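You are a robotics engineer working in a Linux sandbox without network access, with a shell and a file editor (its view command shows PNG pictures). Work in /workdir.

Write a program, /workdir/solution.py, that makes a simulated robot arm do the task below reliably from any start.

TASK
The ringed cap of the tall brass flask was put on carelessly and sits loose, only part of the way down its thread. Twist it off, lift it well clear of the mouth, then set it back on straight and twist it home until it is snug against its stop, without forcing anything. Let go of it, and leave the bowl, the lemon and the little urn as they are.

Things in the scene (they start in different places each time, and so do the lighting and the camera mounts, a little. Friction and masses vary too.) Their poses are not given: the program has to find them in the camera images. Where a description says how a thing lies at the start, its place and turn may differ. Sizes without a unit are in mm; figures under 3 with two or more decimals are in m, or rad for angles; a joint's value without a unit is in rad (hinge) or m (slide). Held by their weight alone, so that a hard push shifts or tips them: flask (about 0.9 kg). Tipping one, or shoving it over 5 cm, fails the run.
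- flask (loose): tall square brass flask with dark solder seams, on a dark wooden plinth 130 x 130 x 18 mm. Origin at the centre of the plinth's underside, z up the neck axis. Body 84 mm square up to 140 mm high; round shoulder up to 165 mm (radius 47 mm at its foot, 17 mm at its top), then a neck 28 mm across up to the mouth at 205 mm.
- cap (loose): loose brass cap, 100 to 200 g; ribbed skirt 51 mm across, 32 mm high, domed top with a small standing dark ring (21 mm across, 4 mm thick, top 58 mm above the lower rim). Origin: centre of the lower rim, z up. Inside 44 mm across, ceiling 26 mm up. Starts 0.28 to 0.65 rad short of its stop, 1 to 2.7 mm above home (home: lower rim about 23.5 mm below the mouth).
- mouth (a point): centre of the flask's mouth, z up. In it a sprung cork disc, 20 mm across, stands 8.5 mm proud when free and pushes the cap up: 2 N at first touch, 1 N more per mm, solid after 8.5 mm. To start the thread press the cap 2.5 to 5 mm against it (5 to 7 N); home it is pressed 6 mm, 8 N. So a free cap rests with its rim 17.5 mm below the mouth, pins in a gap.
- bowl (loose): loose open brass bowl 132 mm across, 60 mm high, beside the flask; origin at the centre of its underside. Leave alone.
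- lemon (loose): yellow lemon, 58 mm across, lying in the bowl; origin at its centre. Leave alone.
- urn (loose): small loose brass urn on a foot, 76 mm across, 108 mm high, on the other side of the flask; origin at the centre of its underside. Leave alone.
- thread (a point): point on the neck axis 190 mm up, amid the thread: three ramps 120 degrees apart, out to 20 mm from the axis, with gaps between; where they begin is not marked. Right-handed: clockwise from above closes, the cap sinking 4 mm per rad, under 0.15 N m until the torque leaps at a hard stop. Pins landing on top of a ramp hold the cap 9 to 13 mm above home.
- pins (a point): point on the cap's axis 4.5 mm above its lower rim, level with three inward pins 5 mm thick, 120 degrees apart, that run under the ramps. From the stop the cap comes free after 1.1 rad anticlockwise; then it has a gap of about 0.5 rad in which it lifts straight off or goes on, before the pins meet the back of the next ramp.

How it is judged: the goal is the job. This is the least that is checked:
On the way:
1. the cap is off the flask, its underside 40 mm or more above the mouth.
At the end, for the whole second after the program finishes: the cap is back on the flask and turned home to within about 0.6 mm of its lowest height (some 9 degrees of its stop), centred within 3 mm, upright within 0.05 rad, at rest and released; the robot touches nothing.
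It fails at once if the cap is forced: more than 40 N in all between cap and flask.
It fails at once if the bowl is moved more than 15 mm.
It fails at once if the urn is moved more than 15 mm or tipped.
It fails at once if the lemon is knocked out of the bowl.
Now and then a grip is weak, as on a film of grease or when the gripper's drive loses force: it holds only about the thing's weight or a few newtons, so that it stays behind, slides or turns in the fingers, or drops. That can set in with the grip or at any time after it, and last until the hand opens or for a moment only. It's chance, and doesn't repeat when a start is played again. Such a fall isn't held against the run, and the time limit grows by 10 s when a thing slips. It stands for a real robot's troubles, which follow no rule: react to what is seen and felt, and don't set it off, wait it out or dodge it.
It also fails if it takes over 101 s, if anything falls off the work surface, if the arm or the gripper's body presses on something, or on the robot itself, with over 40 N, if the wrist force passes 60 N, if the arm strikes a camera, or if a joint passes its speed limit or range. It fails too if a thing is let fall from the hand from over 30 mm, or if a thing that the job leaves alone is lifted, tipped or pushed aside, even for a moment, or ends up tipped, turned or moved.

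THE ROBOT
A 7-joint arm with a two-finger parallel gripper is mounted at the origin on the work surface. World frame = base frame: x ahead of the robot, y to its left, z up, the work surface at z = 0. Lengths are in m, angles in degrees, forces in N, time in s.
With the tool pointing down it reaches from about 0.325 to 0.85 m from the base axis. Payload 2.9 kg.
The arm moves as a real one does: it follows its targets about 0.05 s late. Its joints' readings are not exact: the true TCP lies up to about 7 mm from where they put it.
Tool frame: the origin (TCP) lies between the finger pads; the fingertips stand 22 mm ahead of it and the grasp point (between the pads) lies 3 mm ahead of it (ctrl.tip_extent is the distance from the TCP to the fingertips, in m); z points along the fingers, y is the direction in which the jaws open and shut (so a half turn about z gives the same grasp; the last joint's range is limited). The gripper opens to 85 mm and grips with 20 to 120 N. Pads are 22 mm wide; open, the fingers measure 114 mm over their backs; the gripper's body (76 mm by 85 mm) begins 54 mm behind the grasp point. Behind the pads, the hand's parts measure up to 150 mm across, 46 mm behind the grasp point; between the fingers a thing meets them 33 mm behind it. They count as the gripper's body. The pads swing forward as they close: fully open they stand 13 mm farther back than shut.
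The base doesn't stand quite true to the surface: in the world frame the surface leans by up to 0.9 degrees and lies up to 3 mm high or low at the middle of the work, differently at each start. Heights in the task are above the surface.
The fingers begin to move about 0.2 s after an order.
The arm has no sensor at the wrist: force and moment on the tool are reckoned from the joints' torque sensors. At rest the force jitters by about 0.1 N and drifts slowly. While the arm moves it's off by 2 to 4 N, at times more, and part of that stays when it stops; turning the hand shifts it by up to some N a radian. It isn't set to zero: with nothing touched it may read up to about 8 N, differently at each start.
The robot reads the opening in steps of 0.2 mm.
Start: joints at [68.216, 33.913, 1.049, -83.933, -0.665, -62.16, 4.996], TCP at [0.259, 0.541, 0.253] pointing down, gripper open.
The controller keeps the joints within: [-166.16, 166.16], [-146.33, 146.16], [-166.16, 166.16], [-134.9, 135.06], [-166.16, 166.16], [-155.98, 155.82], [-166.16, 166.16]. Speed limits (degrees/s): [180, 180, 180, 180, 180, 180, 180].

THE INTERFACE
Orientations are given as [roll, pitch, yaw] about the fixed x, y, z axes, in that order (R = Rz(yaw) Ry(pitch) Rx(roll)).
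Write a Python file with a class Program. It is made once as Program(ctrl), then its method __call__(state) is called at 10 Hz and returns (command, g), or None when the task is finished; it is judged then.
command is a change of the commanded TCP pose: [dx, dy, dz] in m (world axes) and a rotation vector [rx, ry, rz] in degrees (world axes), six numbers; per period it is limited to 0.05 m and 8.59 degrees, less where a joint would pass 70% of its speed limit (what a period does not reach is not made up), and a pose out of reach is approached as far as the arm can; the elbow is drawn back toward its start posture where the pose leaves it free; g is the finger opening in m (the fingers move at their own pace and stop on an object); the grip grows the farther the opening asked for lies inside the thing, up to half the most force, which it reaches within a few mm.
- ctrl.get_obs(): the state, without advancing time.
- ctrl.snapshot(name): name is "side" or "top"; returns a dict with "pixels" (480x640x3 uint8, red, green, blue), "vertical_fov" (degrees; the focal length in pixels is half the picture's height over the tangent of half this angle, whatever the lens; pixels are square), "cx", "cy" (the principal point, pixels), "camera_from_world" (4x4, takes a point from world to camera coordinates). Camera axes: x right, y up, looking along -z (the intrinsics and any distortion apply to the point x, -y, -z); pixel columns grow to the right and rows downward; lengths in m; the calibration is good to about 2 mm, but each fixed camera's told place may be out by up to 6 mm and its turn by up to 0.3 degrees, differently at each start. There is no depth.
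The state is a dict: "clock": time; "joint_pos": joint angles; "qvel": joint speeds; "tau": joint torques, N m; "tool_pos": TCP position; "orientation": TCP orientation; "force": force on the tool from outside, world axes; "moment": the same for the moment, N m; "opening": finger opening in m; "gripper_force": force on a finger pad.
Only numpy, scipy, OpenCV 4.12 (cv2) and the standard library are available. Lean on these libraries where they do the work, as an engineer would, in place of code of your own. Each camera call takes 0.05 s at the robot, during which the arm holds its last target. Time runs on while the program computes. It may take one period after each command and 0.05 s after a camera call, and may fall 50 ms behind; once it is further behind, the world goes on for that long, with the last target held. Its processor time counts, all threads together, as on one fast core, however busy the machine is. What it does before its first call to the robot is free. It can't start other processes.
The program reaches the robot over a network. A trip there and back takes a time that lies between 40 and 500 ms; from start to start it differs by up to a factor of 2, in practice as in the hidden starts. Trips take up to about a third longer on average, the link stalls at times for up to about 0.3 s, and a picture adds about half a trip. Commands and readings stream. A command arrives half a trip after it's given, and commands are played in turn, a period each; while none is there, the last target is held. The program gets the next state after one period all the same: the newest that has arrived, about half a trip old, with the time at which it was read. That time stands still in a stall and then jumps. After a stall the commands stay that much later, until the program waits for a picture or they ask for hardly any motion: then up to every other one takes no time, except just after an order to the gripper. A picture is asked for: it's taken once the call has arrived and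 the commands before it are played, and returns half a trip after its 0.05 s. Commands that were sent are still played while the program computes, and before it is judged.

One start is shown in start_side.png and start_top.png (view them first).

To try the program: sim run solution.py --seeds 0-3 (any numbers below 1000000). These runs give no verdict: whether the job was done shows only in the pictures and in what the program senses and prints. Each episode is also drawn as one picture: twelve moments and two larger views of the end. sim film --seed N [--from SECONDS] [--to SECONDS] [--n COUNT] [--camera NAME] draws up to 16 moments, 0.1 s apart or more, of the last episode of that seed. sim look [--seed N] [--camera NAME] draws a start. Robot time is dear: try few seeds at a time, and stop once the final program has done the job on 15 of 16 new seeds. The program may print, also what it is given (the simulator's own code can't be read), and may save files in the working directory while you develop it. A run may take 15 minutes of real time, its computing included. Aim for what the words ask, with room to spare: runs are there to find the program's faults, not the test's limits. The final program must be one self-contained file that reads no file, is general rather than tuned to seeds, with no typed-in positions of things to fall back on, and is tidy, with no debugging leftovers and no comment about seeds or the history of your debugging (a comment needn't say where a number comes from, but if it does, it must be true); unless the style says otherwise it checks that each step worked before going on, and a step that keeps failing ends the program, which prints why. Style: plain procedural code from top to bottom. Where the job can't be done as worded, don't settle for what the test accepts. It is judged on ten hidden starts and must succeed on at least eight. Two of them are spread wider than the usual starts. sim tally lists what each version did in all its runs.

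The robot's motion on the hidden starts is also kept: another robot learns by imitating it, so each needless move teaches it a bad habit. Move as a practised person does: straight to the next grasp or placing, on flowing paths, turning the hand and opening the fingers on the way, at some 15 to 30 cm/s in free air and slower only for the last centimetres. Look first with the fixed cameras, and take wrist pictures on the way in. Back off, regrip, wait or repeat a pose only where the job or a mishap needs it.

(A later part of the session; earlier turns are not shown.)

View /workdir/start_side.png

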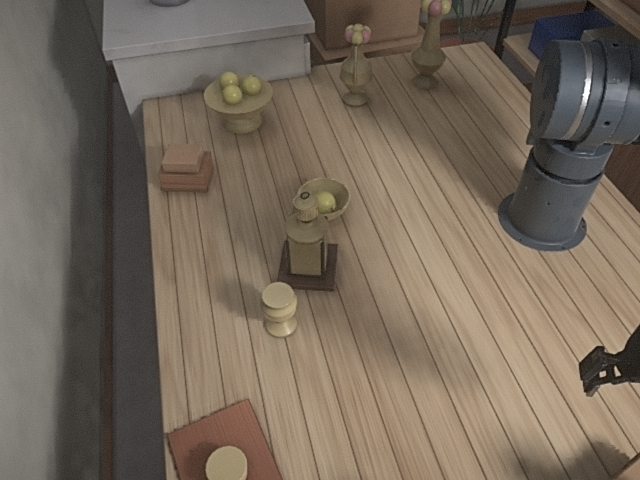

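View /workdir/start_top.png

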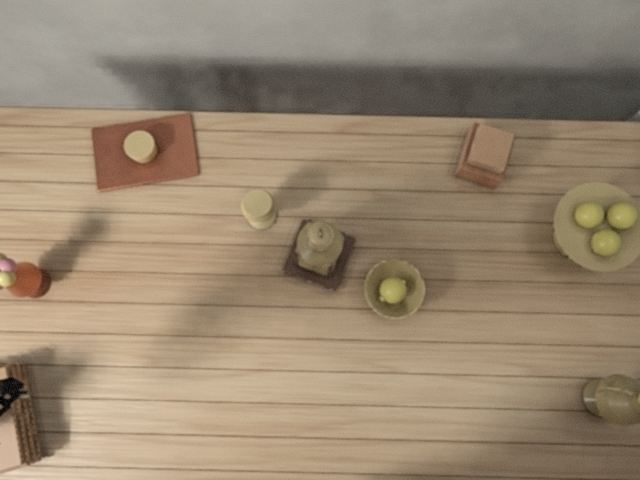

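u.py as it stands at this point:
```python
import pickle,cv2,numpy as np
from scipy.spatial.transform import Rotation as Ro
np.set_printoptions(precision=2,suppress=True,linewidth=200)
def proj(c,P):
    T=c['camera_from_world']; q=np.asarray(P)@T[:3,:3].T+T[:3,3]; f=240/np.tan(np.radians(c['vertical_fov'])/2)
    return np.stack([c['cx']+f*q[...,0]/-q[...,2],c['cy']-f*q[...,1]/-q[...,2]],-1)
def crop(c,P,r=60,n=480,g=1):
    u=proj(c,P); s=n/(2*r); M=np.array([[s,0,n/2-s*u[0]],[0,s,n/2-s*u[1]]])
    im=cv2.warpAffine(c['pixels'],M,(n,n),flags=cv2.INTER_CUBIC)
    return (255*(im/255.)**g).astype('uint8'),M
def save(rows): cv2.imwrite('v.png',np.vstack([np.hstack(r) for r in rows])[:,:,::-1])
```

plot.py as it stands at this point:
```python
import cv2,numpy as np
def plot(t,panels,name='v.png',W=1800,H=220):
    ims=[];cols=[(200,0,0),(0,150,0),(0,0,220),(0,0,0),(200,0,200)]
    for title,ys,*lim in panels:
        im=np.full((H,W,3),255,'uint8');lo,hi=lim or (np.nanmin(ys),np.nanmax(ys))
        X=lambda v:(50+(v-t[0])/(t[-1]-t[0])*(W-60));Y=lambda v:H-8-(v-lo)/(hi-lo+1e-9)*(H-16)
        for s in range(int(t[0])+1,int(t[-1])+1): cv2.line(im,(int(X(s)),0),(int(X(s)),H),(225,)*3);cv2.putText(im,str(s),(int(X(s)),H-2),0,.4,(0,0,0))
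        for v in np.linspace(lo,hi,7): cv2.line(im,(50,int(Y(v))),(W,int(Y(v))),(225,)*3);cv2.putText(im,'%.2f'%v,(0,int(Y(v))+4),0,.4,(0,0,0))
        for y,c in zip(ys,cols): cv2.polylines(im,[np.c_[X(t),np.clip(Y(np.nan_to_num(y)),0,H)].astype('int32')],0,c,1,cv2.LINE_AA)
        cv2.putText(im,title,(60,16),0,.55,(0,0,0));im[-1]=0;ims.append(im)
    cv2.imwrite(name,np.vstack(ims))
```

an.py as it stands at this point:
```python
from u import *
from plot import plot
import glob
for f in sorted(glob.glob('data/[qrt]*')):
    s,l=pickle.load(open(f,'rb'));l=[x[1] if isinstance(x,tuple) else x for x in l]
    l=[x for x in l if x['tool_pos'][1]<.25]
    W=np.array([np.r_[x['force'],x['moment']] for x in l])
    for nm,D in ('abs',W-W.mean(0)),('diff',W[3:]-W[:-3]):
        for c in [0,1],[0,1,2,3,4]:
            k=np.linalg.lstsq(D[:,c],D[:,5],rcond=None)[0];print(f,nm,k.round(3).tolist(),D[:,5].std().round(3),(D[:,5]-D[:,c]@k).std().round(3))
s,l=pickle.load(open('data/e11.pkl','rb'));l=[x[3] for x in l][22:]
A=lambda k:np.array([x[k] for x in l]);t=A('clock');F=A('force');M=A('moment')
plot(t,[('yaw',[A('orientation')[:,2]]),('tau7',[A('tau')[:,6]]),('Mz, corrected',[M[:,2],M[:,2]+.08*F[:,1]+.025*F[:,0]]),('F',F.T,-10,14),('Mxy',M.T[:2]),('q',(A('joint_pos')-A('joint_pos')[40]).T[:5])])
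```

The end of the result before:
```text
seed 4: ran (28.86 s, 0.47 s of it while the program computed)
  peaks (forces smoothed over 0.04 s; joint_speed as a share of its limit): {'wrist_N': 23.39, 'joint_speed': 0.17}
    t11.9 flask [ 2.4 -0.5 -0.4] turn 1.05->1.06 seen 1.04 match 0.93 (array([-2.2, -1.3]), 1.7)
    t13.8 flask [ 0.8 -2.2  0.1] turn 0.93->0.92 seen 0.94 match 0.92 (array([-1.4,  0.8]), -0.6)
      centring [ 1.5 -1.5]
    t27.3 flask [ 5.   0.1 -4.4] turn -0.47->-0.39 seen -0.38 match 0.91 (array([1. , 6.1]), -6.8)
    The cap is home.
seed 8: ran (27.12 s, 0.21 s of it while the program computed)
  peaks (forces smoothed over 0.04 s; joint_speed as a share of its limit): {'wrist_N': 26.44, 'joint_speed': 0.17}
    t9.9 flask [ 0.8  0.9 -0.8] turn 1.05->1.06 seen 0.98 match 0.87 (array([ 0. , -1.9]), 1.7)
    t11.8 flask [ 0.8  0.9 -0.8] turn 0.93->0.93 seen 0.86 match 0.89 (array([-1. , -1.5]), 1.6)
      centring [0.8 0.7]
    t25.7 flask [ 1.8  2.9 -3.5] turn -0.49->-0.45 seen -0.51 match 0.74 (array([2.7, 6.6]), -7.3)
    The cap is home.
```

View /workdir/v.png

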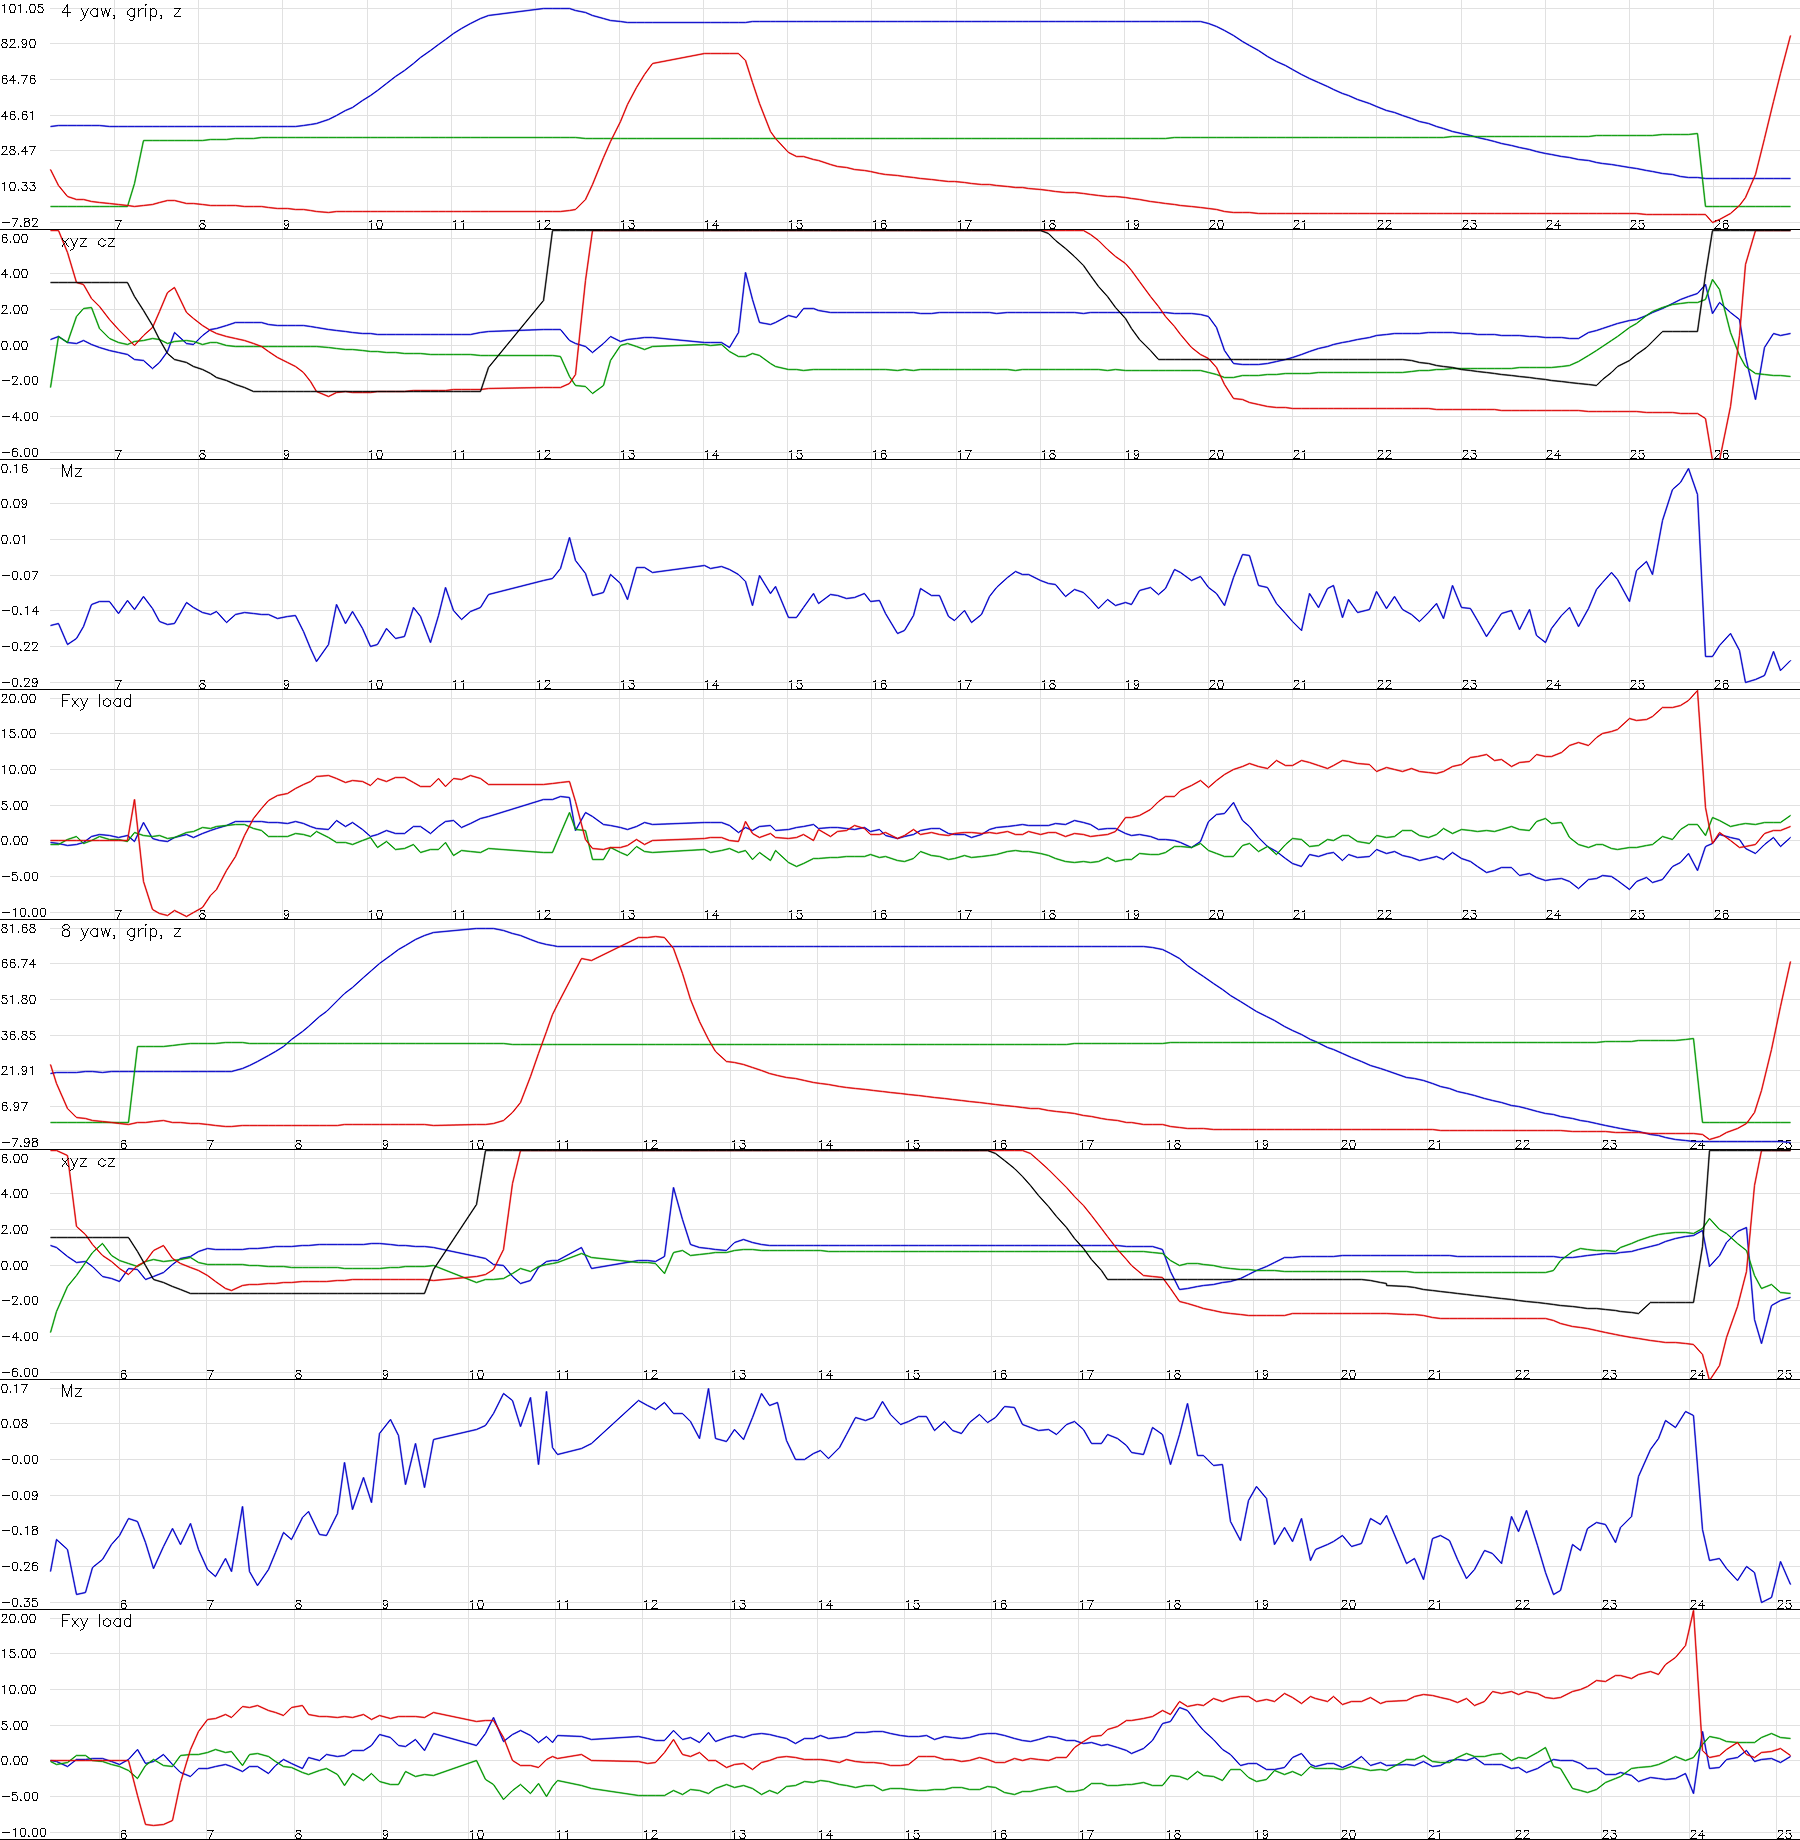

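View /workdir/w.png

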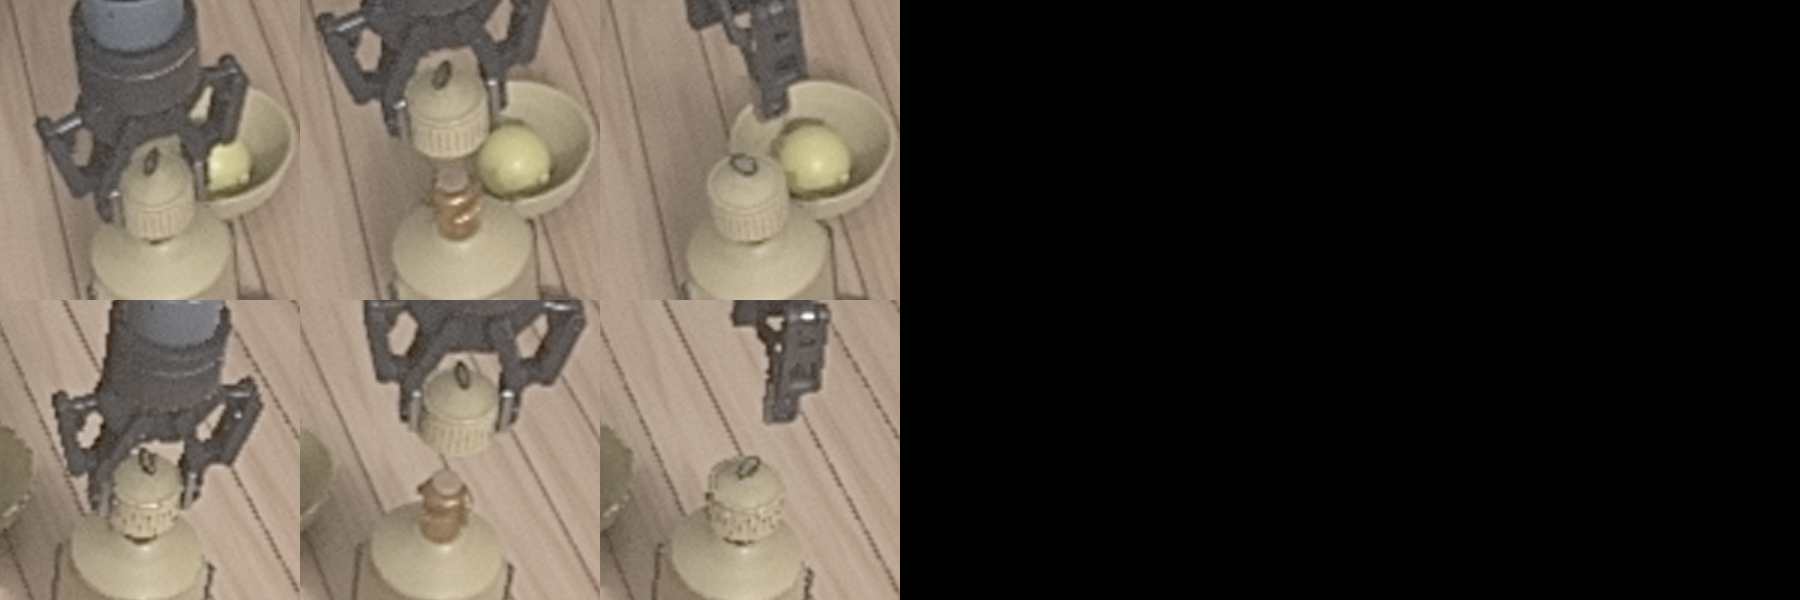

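```bash
cd /workdir; cat > kin.py <<'E'
from u import *
import glob
from scipy.optimize import least_squares
AX=np.array([[0,0,1],[0,1,0],[0,0,1],[0,-1,0],[0,0,1],[0,1,0],[0,0,1.]])
def fk(q,par,sg):
    q=np.atleast_2d(q);R=np.tile(np.eye(3),(len(q),1,1));p=np.zeros((len(q),3));ax=[];og=[]
    for i in range(7):
        p=p+R@par[3*i:3*i+3];a=np.abs(AX[i])*sg[i];ax.append(R@a);og.append(p);R=R@Ro.from_rotvec(q[:,i:i+1]*a).as_matrix()
    p=p+R@par[21:24];R=R@Ro.from_rotvec(par[24:27]).as_matrix()
    return p,R,np.stack([np.concatenate([np.cross(a,p-o),a],1) for a,o in zip(ax,og)],2)
if __name__=='__main__':
    import itertools
    l=[]
    for f in 't10','r2','s4': l+=[x[1] for x in pickle.load(open('data/%s.pkl'%f,'rb'))[1]]
    l=l[::4];Q=np.radians([x['joint_pos'] for x in l]);P=np.array([x['tool_pos'] for x in l]);O=Ro.from_euler('xyz',[x['orientation'] for x in l],degrees=True)
    best=[]
    for sg in itertools.product([1,-1],repeat=7):
        R=Ro.from_matrix(fk(Q,np.zeros(27),sg)[1]);d=R.inv()*O;best.append(((d*d.mean().inv()).magnitude().mean(),sg,d.mean().as_rotvec()))
    best.sort(key=lambda b:b[0]);print(best[:3])
    _,sg,rv=best[0]
    f=least_squares(lambda x:np.r_[(fk(Q,np.r_[x,rv],sg)[0]-P).ravel(),1e-5*x],np.zeros(24));print(f.x.reshape(-1,3).round(3).tolist(),f.fun.std())
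    pickle.dump((np.r_[f.x,rv],sg),open('kin.pkl','wb'))
E
python3 kin.py
cat > ik.py <<'E'
from kin import *
from plot import plot
par,sg=pickle.load(open('kin.pkl','rb'));Q0=np.radians([68.216, 33.913, 1.049, -83.933, -0.665, -62.16, 4.996])
def ik(q,p,yaw,k):
    R1=Ro.from_euler('xyz',[np.pi,0,yaw]).as_matrix()
    for it in range(3):
        P,R,J=fk(q,par,sg);J=J[0];e=np.r_[p-P[0],Ro.from_matrix(R1@R[0].T).as_rotvec()];Ji=np.linalg.pinv(J)
        q=q+Ji@e+(k*(np.eye(7)-Ji@J)@(Q0-q) if it==0 else 0)
    return q
if __name__=='__main__':
    S,L=pickle.load(open('data/d4.pkl','rb'));Q=np.array([x[3]['joint_pos'] for x in L])
    print(fk(Q0,par,sg)[0]*1e3,Ro.from_matrix(fk(Q0,par,sg)[1]).as_euler('xyz',degrees=True))
    for k in .02,.04,.05,.06,.08,.1:
        q=Q0;T=[]
        for x in L: q=ik(q,x[1],x[2],k);T.append(np.degrees(q))
        T=np.array(T);print(k,[(T[60:-d]-Q[60+d:]).std(0)[2].round(2) for d in(2,3,4)])
    Pn=[];
    for i in range(150,250,8):
        J=fk(np.radians(Q[i]),par,sg)[2][0];n=np.linalg.svd(J)[2][-1];print(Q[i],n*np.sign(n[2]))
    print(J[:3]*17.45)
    t=np.array([x[3]['clock'] for x in L])[50:];Ta=np.array([x[3]['tau'] for x in L])[50:];Q=Q[50:]
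    plot(t,[('q%d'%(j+1),[Q[:,j]]) for j in range(6)]+[('tau 1,3,5',Ta[:,[0,2,4]].T),('tau 2,4,6',(Ta[:,[1,3,5]]-Ta[:,[1,3,5]].mean(0)).T)],H=200)
E
python3 ik.py
```

View /workdir/v.png

```text
[(np.float64(5.090359746813038e-16), (1, 1, 1, -1, 1, -1, 1), array([-0.  , -0.  , -3.14])), (np.float64(0.007517356265329), (1, -1, 1, 1, 1, 1, 1), array([ 0.  ,  0.  , -3.14])), (np.float64(0.09343192694037084), (1, 1, 1, -1, -1, -1, 1), array([-0.02, -0.03, -3.12]))]
[[-0.0, 0.0, 0.186], [0.0, 0.063, 0.186], [-0.0, 0.063, 0.238], [0.0, -0.05, 0.238], [-0.0, -0.05, 0.187], [0.0, -0.037, 0.187], [0.0, -0.037, 0.169], [-0.0, -0.0, 0.169]] 2.7948048210230883e-07
[[259.26 541.1  253.28]] [[180.   -0.   64.4]]
0.02 [np.float64(3.19), np.float64(3.3), np.float64(3.43)]
0.04 [np.float64(2.86), np.float64(2.97), np.float64(3.1)]
0.05 [np.float64(2.79), np.float64(2.9), np.float64(3.02)]
0.06 [np.float64(2.75), np.float64(2.86), np.float64(2.98)]
0.08 [np.float64(2.73), np.float64(2.84), np.float64(2.95)]
0.1 [np.float64(2.73), np.float64(2.84), np.float64(2.95)]
[  2.27  45.85   8.8  -67.4   -6.83 -67.23 -83.21] [-0.35 -0.17  0.65 -0.29 -0.49  0.04  0.32]
[  2.42  46.09   8.51 -67.49  -6.66 -66.88 -83.32] [-0.35 -0.17  0.65 -0.29 -0.49  0.04  0.33]
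[  2.54  46.35   8.27 -67.63  -6.53 -66.45 -83.4 ] [-0.35 -0.17  0.65 -0.28 -0.49  0.04  0.33]
[  2.91  46.67   7.55 -67.72  -6.03 -66.   -81.22] [-0.34 -0.17  0.64 -0.28 -0.5   0.05  0.33]
[  4.81  47.7    3.92 -66.5   -3.18 -66.07 -62.94] [-0.33 -0.19  0.64 -0.28 -0.51  0.06  0.33]
[  5.7   48.24   2.14 -65.73  -1.76 -66.07 -48.75] [-0.32 -0.19  0.64 -0.28 -0.52  0.06  0.32]
[  6.08  48.48   1.37 -65.39  -1.14 -66.07 -35.94] [-0.31 -0.2   0.64 -0.28 -0.52  0.07  0.32]
[  6.12  48.5    1.31 -65.37  -1.08 -66.08 -26.55] [-0.31 -0.2   0.64 -0.28 -0.52  0.07  0.32]
[  6.12  48.5    1.31 -65.37  -1.07 -66.1  -19.24] [-0.31 -0.2   0.64 -0.28 -0.52  0.07  0.32]
[  6.1   48.48   1.67 -65.36  -1.4  -66.12 -13.11] [-0.32 -0.2   0.64 -0.28 -0.52  0.07  0.32]
[  5.98  48.46   2.14 -65.32  -1.73 -66.07  -6.74] [-0.32 -0.19  0.64 -0.28 -0.52  0.07  0.32]
[  4.67  46.66   4.23 -65.22  -3.25 -68.87  -5.4 ] [-0.33 -0.19  0.65 -0.28 -0.5   0.06  0.32]
Traceback (most recent call last):
  File "/workdir/ik.py", line 19, in <module>
    J=fk(np.radians(Q[i]),par,sg)[2][0];n=np.linalg.svd(J)[2][-1];print(Q[i],n*np.sign(n[2]))
                    ~^^^
IndexError: index 246 is out of bounds for axis 0 with size 243
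```

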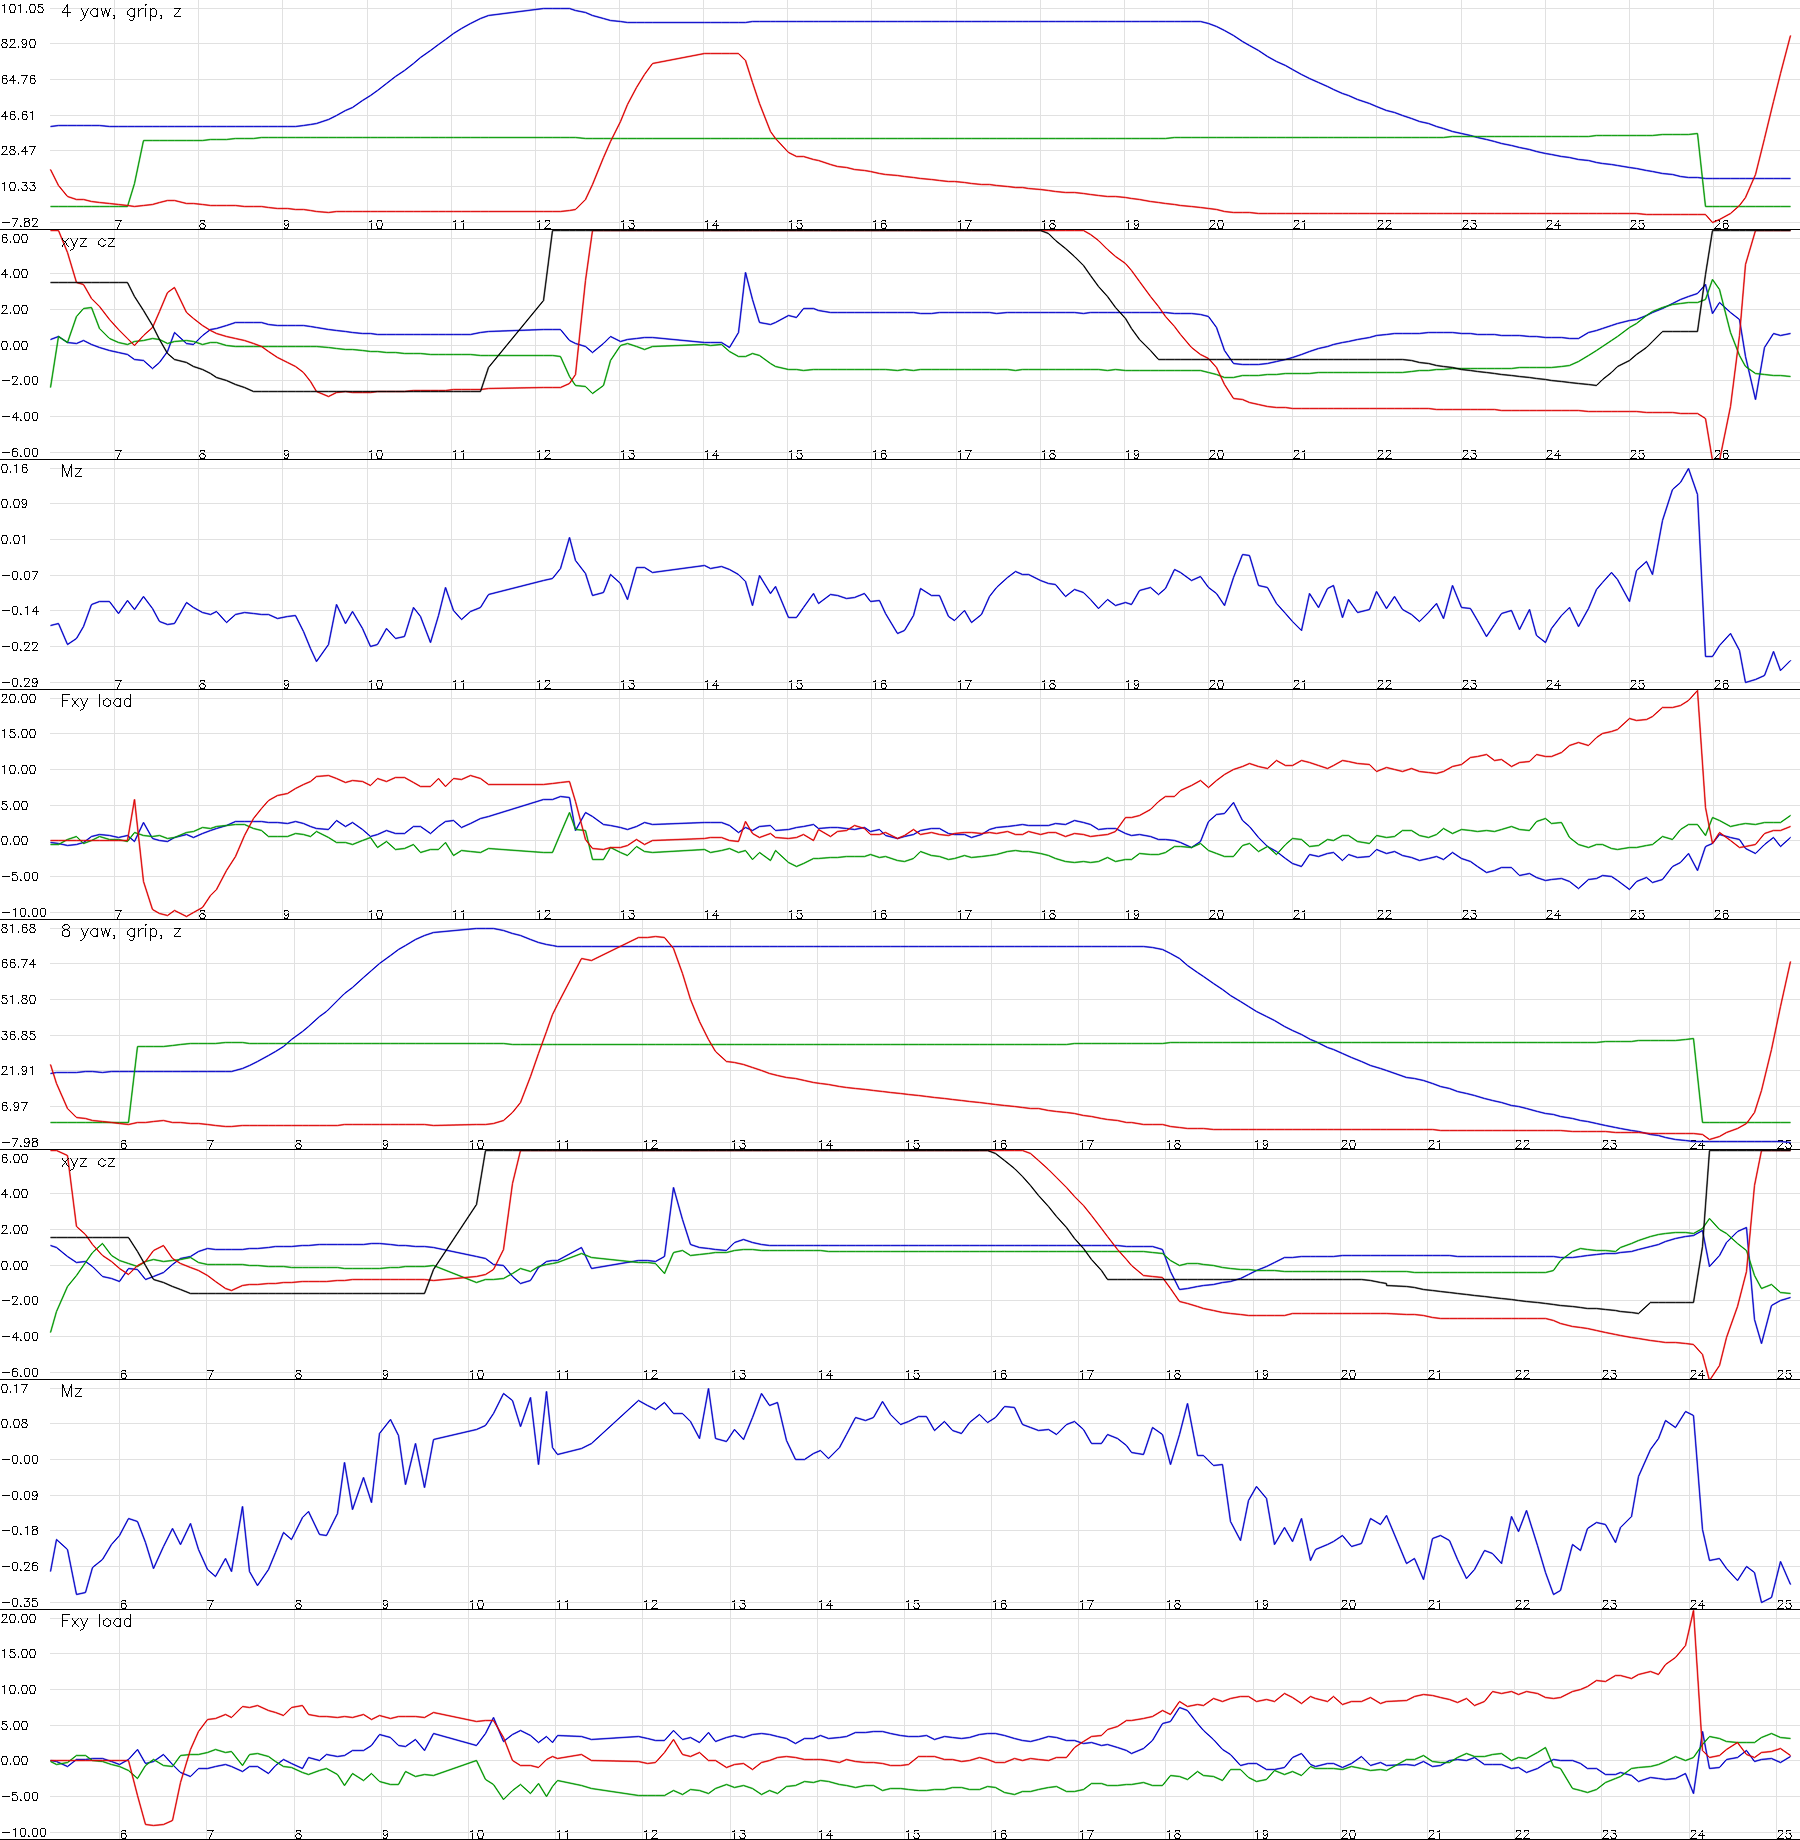

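```bash
cd /workdir; cat > an.py <<'E'
from ik import *
S,L=pickle.load(open('data/d4.pkl','rb'));Q=np.array([x[3]['joint_pos'] for x in L])
J=fk(np.radians(Q[200]),par,sg)[2][0];print(J[:3]*17.45)
for i in list(range(44,80))+list(range(172,236)):
    x=L[i];st=x[3];print(i,x[0][-2][:6],round(st['clock'],2),((st['tool_pos']-L[i-2][1])*1e3).round(1),st['orientation'][:2],Q[i],st['tau'].round(),round(x[4],1))
E
python3 an.py
```

```text
[[ -0.63  -3.03   0.8    8.45  -1.21   5.83   0.  ]
 [ 12.24  -0.32  10.54   0.93   5.26   0.76  -0.  ]
 [  0.   -12.24  -2.16   5.98  -1.18   0.01   0.  ]]
44 travel 6.04 [ 1.1 -2.1 29.2] [-179.84    0.22] [  5.2   46.19   3.1  -62.63  -2.34 -71.5  -32.62] [ -9. -78.   6.   2.  -9.   9.  -1.] 0
45 travel 6.12 [ 2.  -0.7 25. ] [179.99  -0.08] [  5.27  46.45   3.12 -63.57  -2.36 -69.97 -32.62] [ -5. -55.   8.  10.  -9.   8.  -1.] 0
46 wait_f 6.23 [ 0.3 -2.4 15.6] [179.97   0.08] [  5.2   46.84   3.1  -64.64  -2.5  -68.63 -32.62] [ -4. -57.   9.  12.  -8.   8.   0.] 0
47 wait_f 6.33 [0.5 0.5 7.4] [-179.96   -0.03] [  5.25  47.18   3.31 -65.24  -2.57 -67.64 -32.62] [ -6. -62.   5.  11.  -8.   8.   1.] 0
48 wait_f 6.44 [0.1 0.2 1.7] [-179.97    0.04] [  5.21  47.44   3.4  -65.66  -2.72 -67.03 -32.46] [-13. -70.   7.  12.  -8.   8.   1.] 0
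49 take_h 6.55 [0.1 1.6 0. ] [-179.96    0.03] [  5.23  47.48   3.56 -65.83  -2.84 -66.81 -32.34] [-23. -71.   5.  11.  -9.   8.   1.] 0
50 take_h 6.63 [ 0.2  2.  -0.1] [-179.99    0.04] [  5.22  47.46   3.68 -65.87  -2.96 -66.79 -32.25] [-26. -78.   7.   9.  -8.   8.   1.] 0
51 take_h 6.72 [ 0.   2.1 -0.9] [-179.93    0.07] [  5.14  47.47   3.84 -65.94  -3.06 -66.77 -32.17] [-26. -88.   5.  10.  -8.   8.   1.] 0
52 take_h 6.82 [-0.1  1.  -1.4] [-179.93    0.12] [  5.    47.47   3.95 -66.02  -3.18 -66.75 -32.09] [-23. -98.   6.   9.  -8.   8.   1.] 0
53 take_h 6.94 [-0.3  0.4 -2.1] [-179.89    0.16] [  4.85  47.47   4.13 -66.11  -3.31 -66.73 -31.99] [ -23. -115.    6.    9.   -8.    8.    1.] 0
54 take_h 7.05 [-0.4  0.1 -2.6] [-179.86    0.19] [  4.76  47.47   4.28 -66.17  -3.43 -66.71 -31.92] [ -23. -131.    6.    9.   -8.    8.    1.] 0
55 take_h 7.15 [-0.6  0.1 -3.1] [-179.84    0.23] [  4.69  47.47   4.42 -66.23  -3.53 -66.7  -31.85] [ -23. -149.    6.    9.   -8.    8.    1.] 0
56 take_h 7.24 [-0.8  0.2 -3.5] [-179.79    0.25] [  4.62  47.46   4.54 -66.3   -3.6  -66.7  -31.79] [ -24. -156.    6.    9.   -9.    8.    1.] 5.8
57 press 7.35 [-0.9  0.2 -3. ] [-179.81    0.22] [  4.55  47.36   4.68 -66.4   -3.7  -66.67 -31.72] [ -24. -152.    5.   11.   -9.    8.    1.] -5.7
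58 press 7.45 [-1.3  0.4 -1.7] [-179.78    0.22] [  4.49  47.26   4.8  -66.5   -3.77 -66.7  -31.66] [ -24. -156.    5.   14.   -9.    8.    1.] -9.7
59 press 7.53 [-1.   0.3 -0.1] [-179.84    0.17] [  4.45  47.17   4.89 -66.51  -3.86 -66.69 -31.61] [ -24. -157.    5.   14.   -9.    9.    1.] -10.2
60 press 7.63 [-0.4  0.1  1.8] [-179.92    0.1 ] [  4.39  47.08   4.99 -66.51  -3.96 -66.69 -31.56] [ -24. -153.    5.   12.   -9.   10.    1.] -10.5
61 press 7.71 [0.7 0.2 2.9] [179.97  -0.05] [  4.35  47.05   5.05 -66.52  -4.02 -66.53 -31.52] [ -24. -153.    5.   12.   -9.    8.    1.] -9.8
62 press 7.85 [0.1 0.2 2.3] [-179.98   -0.  ] [  4.29  47.06   5.19 -66.71  -4.12 -66.41 -31.45] [ -24. -151.    4.   14.   -9.    8.    1.] -10.6
63 press 7.94 [0.  0.2 2.3] [-179.99    0.01] [  4.25  47.05   5.26 -66.79  -4.2  -66.35 -31.41] [ -25. -148.    4.   13.   -9.    8.    1.] -10.0
64 press 8.04 [0.5 0.  2.1] [179.96  -0.05] [  4.2   47.05   5.34 -66.84  -4.28 -66.22 -31.36] [ -24. -144.    4.   13.   -9.    7.    1.] -9.4
65 press 8.14 [0.9 0.2 2. ] [179.92  -0.1 ] [  4.16  47.04   5.42 -66.9   -4.35 -66.13 -31.31] [ -25. -141.    5.   12.   -9.    7.    1.] -7.7
66 press 8.21 [0.9 0.1 2.1] [179.91  -0.1 ] [  4.14  47.03   5.47 -66.93  -4.4  -66.1  -31.28] [ -25. -139.    4.   11.   -9.    7.    1.] -6.8
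67 press 8.33 [ 1.1 -0.   2.1] [179.89  -0.11] [  4.08  47.02   5.57 -66.97  -4.49 -66.05 -31.23] [ -25. -137.    5.   11.   -9.    7.    1.] -4.2
68 press 8.43 [ 1.2 -0.1  2.2] [179.87  -0.12] [  4.04  47.01   5.64 -67.    -4.55 -66.02 -31.19] [ -25. -135.    5.   10.   -9.    7.    1.] -2.2
69 press 8.54 [ 1.2 -0.1  2.3] [179.87  -0.12] [  4.    47.     5.72 -67.04  -4.62 -66.   -31.15] [ -25. -132.    5.    9.   -9.    7.    1.] 0.7
70 press 8.65 [ 1.2 -0.1  2.3] [179.87  -0.12] [  3.96  46.98   5.79 -67.08  -4.68 -65.98 -31.11] [ -25. -129.    6.    8.   -8.    7.    1.] 3.1
71 press 8.74 [ 1.2 -0.1  2.3] [179.87  -0.12] [  3.93  46.98   5.85 -67.12  -4.73 -65.95 -31.08] [ -24. -127.    6.    7.   -8.    7.    1.] 4.6
72 unscre 8.83 [ 1.1 -0.1  2.2] [179.88  -0.11] [  3.9   46.97   5.91 -67.17  -4.78 -65.93 -31.05] [ -24. -124.    7.    7.   -8.    7.    1.] 5.6
73 unscre 8.94 [ 1.1 -0.1  1.9] [179.89  -0.1 ] [  3.86  46.97   5.98 -67.22  -4.83 -65.89 -31.01] [ -24. -125.    7.    7.   -8.    7.    1.] 6.3
74 unscre 9.05 [ 1.1 -0.1  1.6] [179.89  -0.1 ] [  3.83  46.97   6.05 -67.26  -4.88 -65.87 -30.98] [ -24. -126.    7.    7.   -8.    7.    1.] 6.7
75 unscre 9.15 [ 1.1 -0.1  1.4] [179.89  -0.09] [  3.79  46.97   6.11 -67.29  -4.94 -65.84 -30.96] [ -25. -128.    7.    6.   -8.    7.    0.] 7.4
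76 unscre 9.25 [ 1.1 -0.1  1.1] [179.9   -0.07] [  3.73  46.97   6.23 -67.34  -5.03 -65.83 -31.02] [ -25. -135.    8.    6.   -8.    7.   -1.] 7.8
77 unscre 9.33 [ 1.  -0.1  0.6] [179.92  -0.05] [  3.64  46.96   6.4  -67.41  -5.17 -65.81 -31.55] [ -25. -143.    8.    6.   -8.    7.   -1.] 8.3
78 unscre 9.4 [ 1.  -0.1  0. ] [179.94  -0.01] [  3.55  46.96   6.58 -67.48  -5.32 -65.8  -32.17] [ -25. -150.    7.    6.   -8.    7.   -1.] 9.0
79 unscre 9.54 [ 0.8 -0.2 -0.3] [179.96   0.01] [  3.29  46.85   7.07 -67.69  -5.69 -65.77 -33.99] [ -25. -144.    9.    6.   -8.    7.   -1.] 9.2
172 screw_ 19.9 [0.2 0.1 0.3] [180.   0.] [  2.65  46.57   8.06 -67.75  -6.4  -66.09 -83.34] [ 24. -53. -21.  12.   4.   8.   1.] 8.5
173 screw_ 20.0 [ 0.1 -0.   0.1] [179.98   0.01] [  2.76  46.61   7.84 -67.73  -6.25 -66.04 -82.47] [ 25. -52. -21.  18.   4.   7.   1.] 7.5
174 screw_ 20.09 [-0.5 -0.2 -0.5] [-179.97    0.03] [  2.91  46.67   7.55 -67.72  -6.03 -66.   -81.22] [ 25. -51. -21.  26.   5.   7.   1.] 8.4
175 screw_ 20.19 [-1.8 -0.3 -1.4] [-179.84    0.06] [  3.13  46.78   7.12 -67.71  -5.71 -66.   -79.37] [ 26. -50. -21.  37.   5.   6.   1.] 9.3
176 screw_ 20.3 [-2.6 -0.3 -2.2] [-179.77    0.08] [  3.43  46.94   6.56 -67.6   -5.28 -65.98 -76.86] [ 25. -50. -21.  39.   5.   5.   1.] 10.0
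177 screw_ 20.41 [-2.6 -0.2 -2.2] [-179.78    0.08] [  3.74  47.1    5.98 -67.35  -4.82 -66.02 -74.21] [ 24. -51. -21.  38.   5.   4.   1.] 10.4
178 screw_ 20.48 [-2.6 -0.2 -2.4] [-179.78    0.09] [  3.93  47.21   5.61 -67.2   -4.53 -66.03 -72.42] [ 23. -51. -22.  39.   4.   4.   1.] 10.8
179 screw_ 20.59 [-2.6 -0.2 -2.5] [-179.79    0.09] [  4.19  47.35   5.12 -67.01  -4.14 -66.05 -69.89] [ 24. -52. -21.  40.   5.   3.   1.] 10.3
180 screw_ 20.7 [-2.6 -0.1 -2.6] [-179.8     0.09] [  4.42  47.48   4.67 -66.82  -3.78 -66.06 -67.44] [ 24. -52. -22.  40.   4.   3.   1.] 10.1
181 screw_ 20.81 [-2.5 -0.1 -2.7] [-179.83    0.09] [  4.63  47.6    4.26 -66.65  -3.46 -66.06 -65.07] [ 24. -52. -21.  40.   5.   2.   1.] 11.2
182 screw_ 20.91 [-2.3 -0.1 -2.7] [-179.85    0.09] [  4.81  47.7    3.92 -66.5   -3.18 -66.07 -62.94] [ 23. -52. -22.  41.   4.   2.   1.] 10.5
183 screw_ 21.0 [-2.2 -0.1 -2.7] [-179.87    0.08] [  4.96  47.79   3.62 -66.38  -2.95 -66.07 -61.04] [ 23. -52. -22.  41.   4.   2.   1.] 10.5
184 screw_ 21.1 [-2.1 -0.1 -2.7] [-179.9     0.07] [  5.1   47.88   3.33 -66.25  -2.72 -66.07 -59.02] [ 23. -52. -22.  41.   4.   1.   1.] 11.3
185 screw_ 21.2 [-1.9 -0.1 -2.7] [-179.92    0.06] [  5.24  47.96   3.07 -66.13  -2.5  -66.07 -57.06] [ 23. -52. -22.  40.   4.   0.   1.] 11.0
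186 screw_ 21.31 [-1.8 -0.1 -2.7] [-179.95    0.05] [  5.37  48.03   2.8  -66.02  -2.3  -66.07 -55.  ] [ 23. -52. -22.  41.   4.   0.   1.] 10.5
187 screw_ 21.41 [-1.6 -0.1 -2.7] [-179.97    0.04] [  5.48  48.1    2.59 -65.92  -2.12 -66.07 -53.15] [ 22. -53. -23.  40.   4.  -0.   1.] 10.1
188 screw_ 21.48 [-1.5 -0.1 -2.7] [-179.98    0.03] [  5.55  48.14   2.44 -65.86  -2.   -66.07 -51.8 ] [ 23. -52. -22.  40.   4.  -1.   1.] 10.5
189 screw_ 21.59 [-1.4 -0.  -2.7] [-180.      0.02] [  5.65  48.2    2.25 -65.77  -1.85 -66.07 -49.89] [ 22. -52. -23.  40.   4.  -1.   1.] 11.2
190 screw_ 21.66 [-1.3 -0.  -2.7] [179.99   0.01] [  5.7   48.24   2.14 -65.73  -1.76 -66.07 -48.75] [ 22. -52. -23.  40.   4.  -1.   1.] 11.1
191 screw_ 21.77 [-1.2 -0.  -2.7] [179.98  -0.  ] [  5.78  48.29   1.97 -65.65  -1.63 -66.07 -46.8 ] [ 23. -52. -22.  40.   4.  -1.   1.] 10.8
192 screw_ 21.91 [-1.1 -0.  -2.7] [179.96  -0.01] [  5.87  48.34   1.8  -65.58  -1.49 -66.06 -44.65] [ 23. -53. -22.  40.   4.  -2.   1.] 10.6
193 screw_ 22.0 [-1.  -0.  -2.7] [179.95  -0.02] [  5.91  48.37   1.7  -65.53  -1.41 -66.06 -43.22] [ 22. -53. -23.  40.   4.  -2.   1.] 9.6
194 screw_ 22.11 [-0.9 -0.  -2.7] [179.94  -0.03] [  5.96  48.4    1.61 -65.49  -1.33 -66.06 -41.58] [ 22. -53. -23.  40.   4.  -2.   1.] 10.2
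195 screw_ 22.21 [-0.9 -0.  -2.7] [179.94  -0.04] [  6.    48.43   1.53 -65.46  -1.27 -66.06 -40.11] [ 22. -53. -23.  40.   4.  -2.   1.] 9.9
196 screw_ 22.3 [-0.9 -0.  -2.8] [179.94  -0.05] [  6.03  48.44   1.47 -65.43  -1.22 -66.06 -38.8 ] [ 21. -53. -23.  40.   3.  -2.   1.] 9.8
197 screw_ 22.41 [-0.9  0.  -2.8] [179.94  -0.05] [  6.06  48.46   1.41 -65.41  -1.17 -66.07 -37.29] [ 21. -53. -23.  40.   3.  -2.   1.] 10.2
198 screw_ 22.51 [-0.9  0.1 -2.8] [179.95  -0.06] [  6.08  48.48   1.37 -65.39  -1.14 -66.07 -35.94] [ 22. -53. -23.  41.   4.  -2.   1.] 9.6
199 screw_ 22.61 [-0.9  0.1 -2.7] [179.95  -0.06] [  6.1   48.48   1.34 -65.38  -1.11 -66.07 -34.63] [ 22. -53. -23.  41.   4.  -2.   1.] 9.6
200 screw_ 22.71 [-0.9  0.1 -2.6] [179.95  -0.06] [  6.11  48.49   1.32 -65.37  -1.09 -66.07 -33.36] [ 22. -53. -23.  41.   3.  -3.   1.] 9.4
201 screw_ 22.79 [-0.8  0.2 -2.6] [179.95  -0.06] [  6.11  48.49   1.31 -65.37  -1.08 -66.07 -32.33] [ 21. -53. -24.  41.   3.  -2.   1.] 9.7
202 screw_ 22.9 [-0.8  0.2 -2.5] [179.95  -0.07] [  6.12  48.5    1.31 -65.36  -1.08 -66.07 -31.02] [ 22. -53. -23.  40.   4.  -2.   1.] 10.4
203 screw_ 23.0 [-0.9  0.2 -2.4] [179.96  -0.06] [  6.12  48.5    1.31 -65.36  -1.08 -66.07 -29.85] [ 21. -53. -23.  40.   3.  -2.   1.] 10.7
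204 screw_ 23.11 [-0.9  0.2 -2.4] [179.96  -0.06] [  6.12  48.5    1.31 -65.37  -1.08 -66.07 -28.63] [ 20. -52. -22.  39.   3.  -2.   1.] 11.7
205 screw_ 23.2 [-0.9  0.2 -2.3] [179.96  -0.06] [  6.12  48.5    1.31 -65.37  -1.08 -66.08 -27.62] [ 19. -53. -20.  39.   3.  -1.   1.] 11.8
206 screw_ 23.3 [-0.9  0.2 -2.2] [179.97  -0.06] [  6.12  48.5    1.31 -65.37  -1.08 -66.08 -26.55] [ 18. -53. -19.  38.   2.  -1.   1.] 12.1
207 screw_ 23.4 [-1.   0.2 -2.2] [179.97  -0.06] [  6.12  48.5    1.31 -65.37  -1.08 -66.08 -25.51] [ 17. -55. -17.  37.   2.  -1.   1.] 11.2
208 screw_ 23.48 [-1.   0.2 -2.1] [179.97  -0.05] [  6.12  48.5    1.31 -65.37  -1.08 -66.08 -24.75] [ 15. -55. -15.  36.   1.  -1.   1.] 11.4
209 screw_ 23.6 [-1.   0.2 -2. ] [179.98  -0.05] [  6.12  48.5    1.31 -65.37  -1.07 -66.09 -23.52] [ 13. -58. -12.  35.   0.  -1.   1.] 10.4
210 screw_ 23.69 [-1.   0.2 -2. ] [179.98  -0.05] [  6.12  48.5    1.31 -65.37  -1.07 -66.09 -22.64] [ 11. -59.  -9.  34.  -1.  -0.   1.] 11.0
211 screw_ 23.81 [-1.   0.2 -1.9] [179.98  -0.05] [  6.12  48.5    1.31 -65.37  -1.07 -66.09 -21.56] [  8. -60.  -6.  32.  -2.  -0.   1.] 11.2
212 screw_ 23.89 [-1.1  0.2 -1.9] [179.98  -0.05] [  6.12  48.5    1.31 -65.37  -1.07 -66.09 -20.82] [  6. -61.  -3.  31.  -3.   0.   1.] 12.1
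213 screw_ 24.01 [-1.1  0.3 -1.8] [179.99  -0.04] [  6.12  48.5    1.31 -65.37  -1.07 -66.1  -19.8 ] [  2. -64.   1.  29.  -4.   0.   1.] 11.8
214 screw_ 24.07 [-1.1  0.3 -1.8] [179.99  -0.04] [  6.12  48.5    1.31 -65.37  -1.07 -66.1  -19.24] [  1. -65.   4.  28.  -5.   1.   1.] 11.7
215 screw_ 24.19 [-1.1  0.3 -1.7] [179.99  -0.04] [  6.12  48.5    1.31 -65.37  -1.07 -66.1  -18.27] [ -2. -68.   8.  26.  -6.   1.   1.] 12.3
216 screw_ 24.29 [-1.2  0.4 -1.7] [-180.     -0.03] [  6.11  48.49   1.36 -65.38  -1.1  -66.12 -17.48] [ -6. -70.   6.  24.  -7.   1.   1.] 13.4
217 screw_ 24.39 [-1.2  0.6 -1.7] [-179.98   -0.02] [  6.1   48.49   1.4  -65.38  -1.12 -66.13 -16.7 ] [ -9. -72.   7.  23.  -9.   1.   1.] 13.8
218 screw_ 24.51 [-0.8  0.9 -1.6] [179.98  -0.03] [  6.11  48.49   1.47 -65.37  -1.22 -66.12 -15.8 ] [-12. -75.   7.  21.  -7.   1.   1.] 13.3
219 screw_ 24.61 [-0.7  1.2 -1.6] [179.98  -0.04] [  6.1   48.48   1.53 -65.37  -1.27 -66.12 -15.03] [-14. -77.   7.  19.  -8.   1.   1.] 14.5
220 screw_ 24.68 [-0.6  1.4 -1.5] [179.96  -0.04] [  6.1   48.48   1.57 -65.36  -1.31 -66.12 -14.52] [-16. -78.   7.  18.  -7.   1.   1.] 15.0
221 screw_ 24.79 [-0.4  1.8 -1.5] [179.96  -0.05] [  6.1   48.48   1.63 -65.36  -1.37 -66.12 -13.62] [-19. -80.   7.  16.  -7.   2.   1.] 15.3
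222 screw_ 24.86 [-0.4  2.  -1.8] [179.95  -0.05] [  6.1   48.48   1.67 -65.36  -1.4  -66.12 -13.11] [-20. -81.   7.  16.  -7.   2.   1.] 15.6
223 screw_ 25.0 [-0.2  2.5 -2.2] [179.95  -0.06] [  6.1   48.47   1.75 -65.36  -1.47 -66.12 -12.02] [-23. -84.   8.  14.  -7.   3.   1.] 17.1
224 screw_ 25.08 [-0.1  2.7 -2.5] [179.95  -0.06] [  6.1   48.47   1.79 -65.35  -1.51 -66.12 -11.38] [-25. -89.   8.  14.  -7.   2.   1.] 16.8
225 screw_ 25.21 [ 0.1  3.2 -2.9] [179.94  -0.08] [  6.1   48.47   1.86 -65.35  -1.57 -66.12 -10.43] [-28. -94.   7.  14.  -7.   1.   1.] 16.9
226 screw_ 25.27 [ 0.3  3.4 -3.3] [179.94  -0.09] [  6.1   48.47   1.89 -65.34  -1.6  -66.11  -9.93] [-30. -97.   7.  14.  -7.   1.   1.] 17.5
227 screw_ 25.39 [ 0.5  3.6 -3.6] [179.98  -0.12] [  6.06  48.46   1.97 -65.34  -1.61 -66.11  -9.06] [ -24. -101.    7.   14.   -7.    0.    1.] 18.7
228 let_go 25.51 [ 0.8  3.8 -4. ] [-179.98   -0.16] [  6.02  48.46   2.04 -65.33  -1.62 -66.09  -8.19] [ -24. -106.    7.   14.   -8.   -1.    1.] 18.7
229 wait_f 25.61 [ 1.   3.8 -4.6] [180.    -0.17] [  6.    48.46   2.09 -65.32  -1.69 -66.08  -7.43] [ -25. -110.    6.   13.   -7.   -2.    1.] 18.9
230 wait_f 25.7 [ 1.2  3.9 -4.6] [180.    -0.18] [  5.98  48.46   2.14 -65.32  -1.73 -66.07  -6.74] [ -26. -114.    6.   13.   -8.   -2.    1.] 19.6
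231 wait_f 25.81 [ 1.4  3.9 -4.6] [179.99  -0.17] [  5.91  48.45   2.29 -65.32  -1.86 -66.1   -6.41] [ -26. -128.    7.   10.   -8.   -3.    1.] 22.4
232 wait_f 25.9 [ 1.9  4.1 -4.9] [-179.98   -0.21] [  5.82  48.44   2.47 -65.34  -1.97 -66.05  -6.17] [ -26. -132.    7.    6.   -8.   -3.    1.] 4.6
233 travel 25.98 [ 0.2  5.2 -8.6] [-179.78    0.1 ] [  5.73  48.62   2.71 -65.51  -2.   -66.04  -6.05] [ -28. -150.    4.   11.  -10.   -4.    1.] -0.3
234 travel 26.07 [  0.8   4.6 -10.7] [-179.88    0.02] [  5.59  48.49   2.97 -65.57  -2.31 -66.03  -5.91] [ -29. -162.    4.   10.   -9.   -8.    1.] 1.2
235 travel 26.2 [  0.3   2.2 -16. ] [-179.93    0.08] [  5.24  48.15   3.34 -65.65  -2.65 -66.35  -5.74] [ -24. -153.    4.   10.   -9.   -6.    1.] -0.0
```

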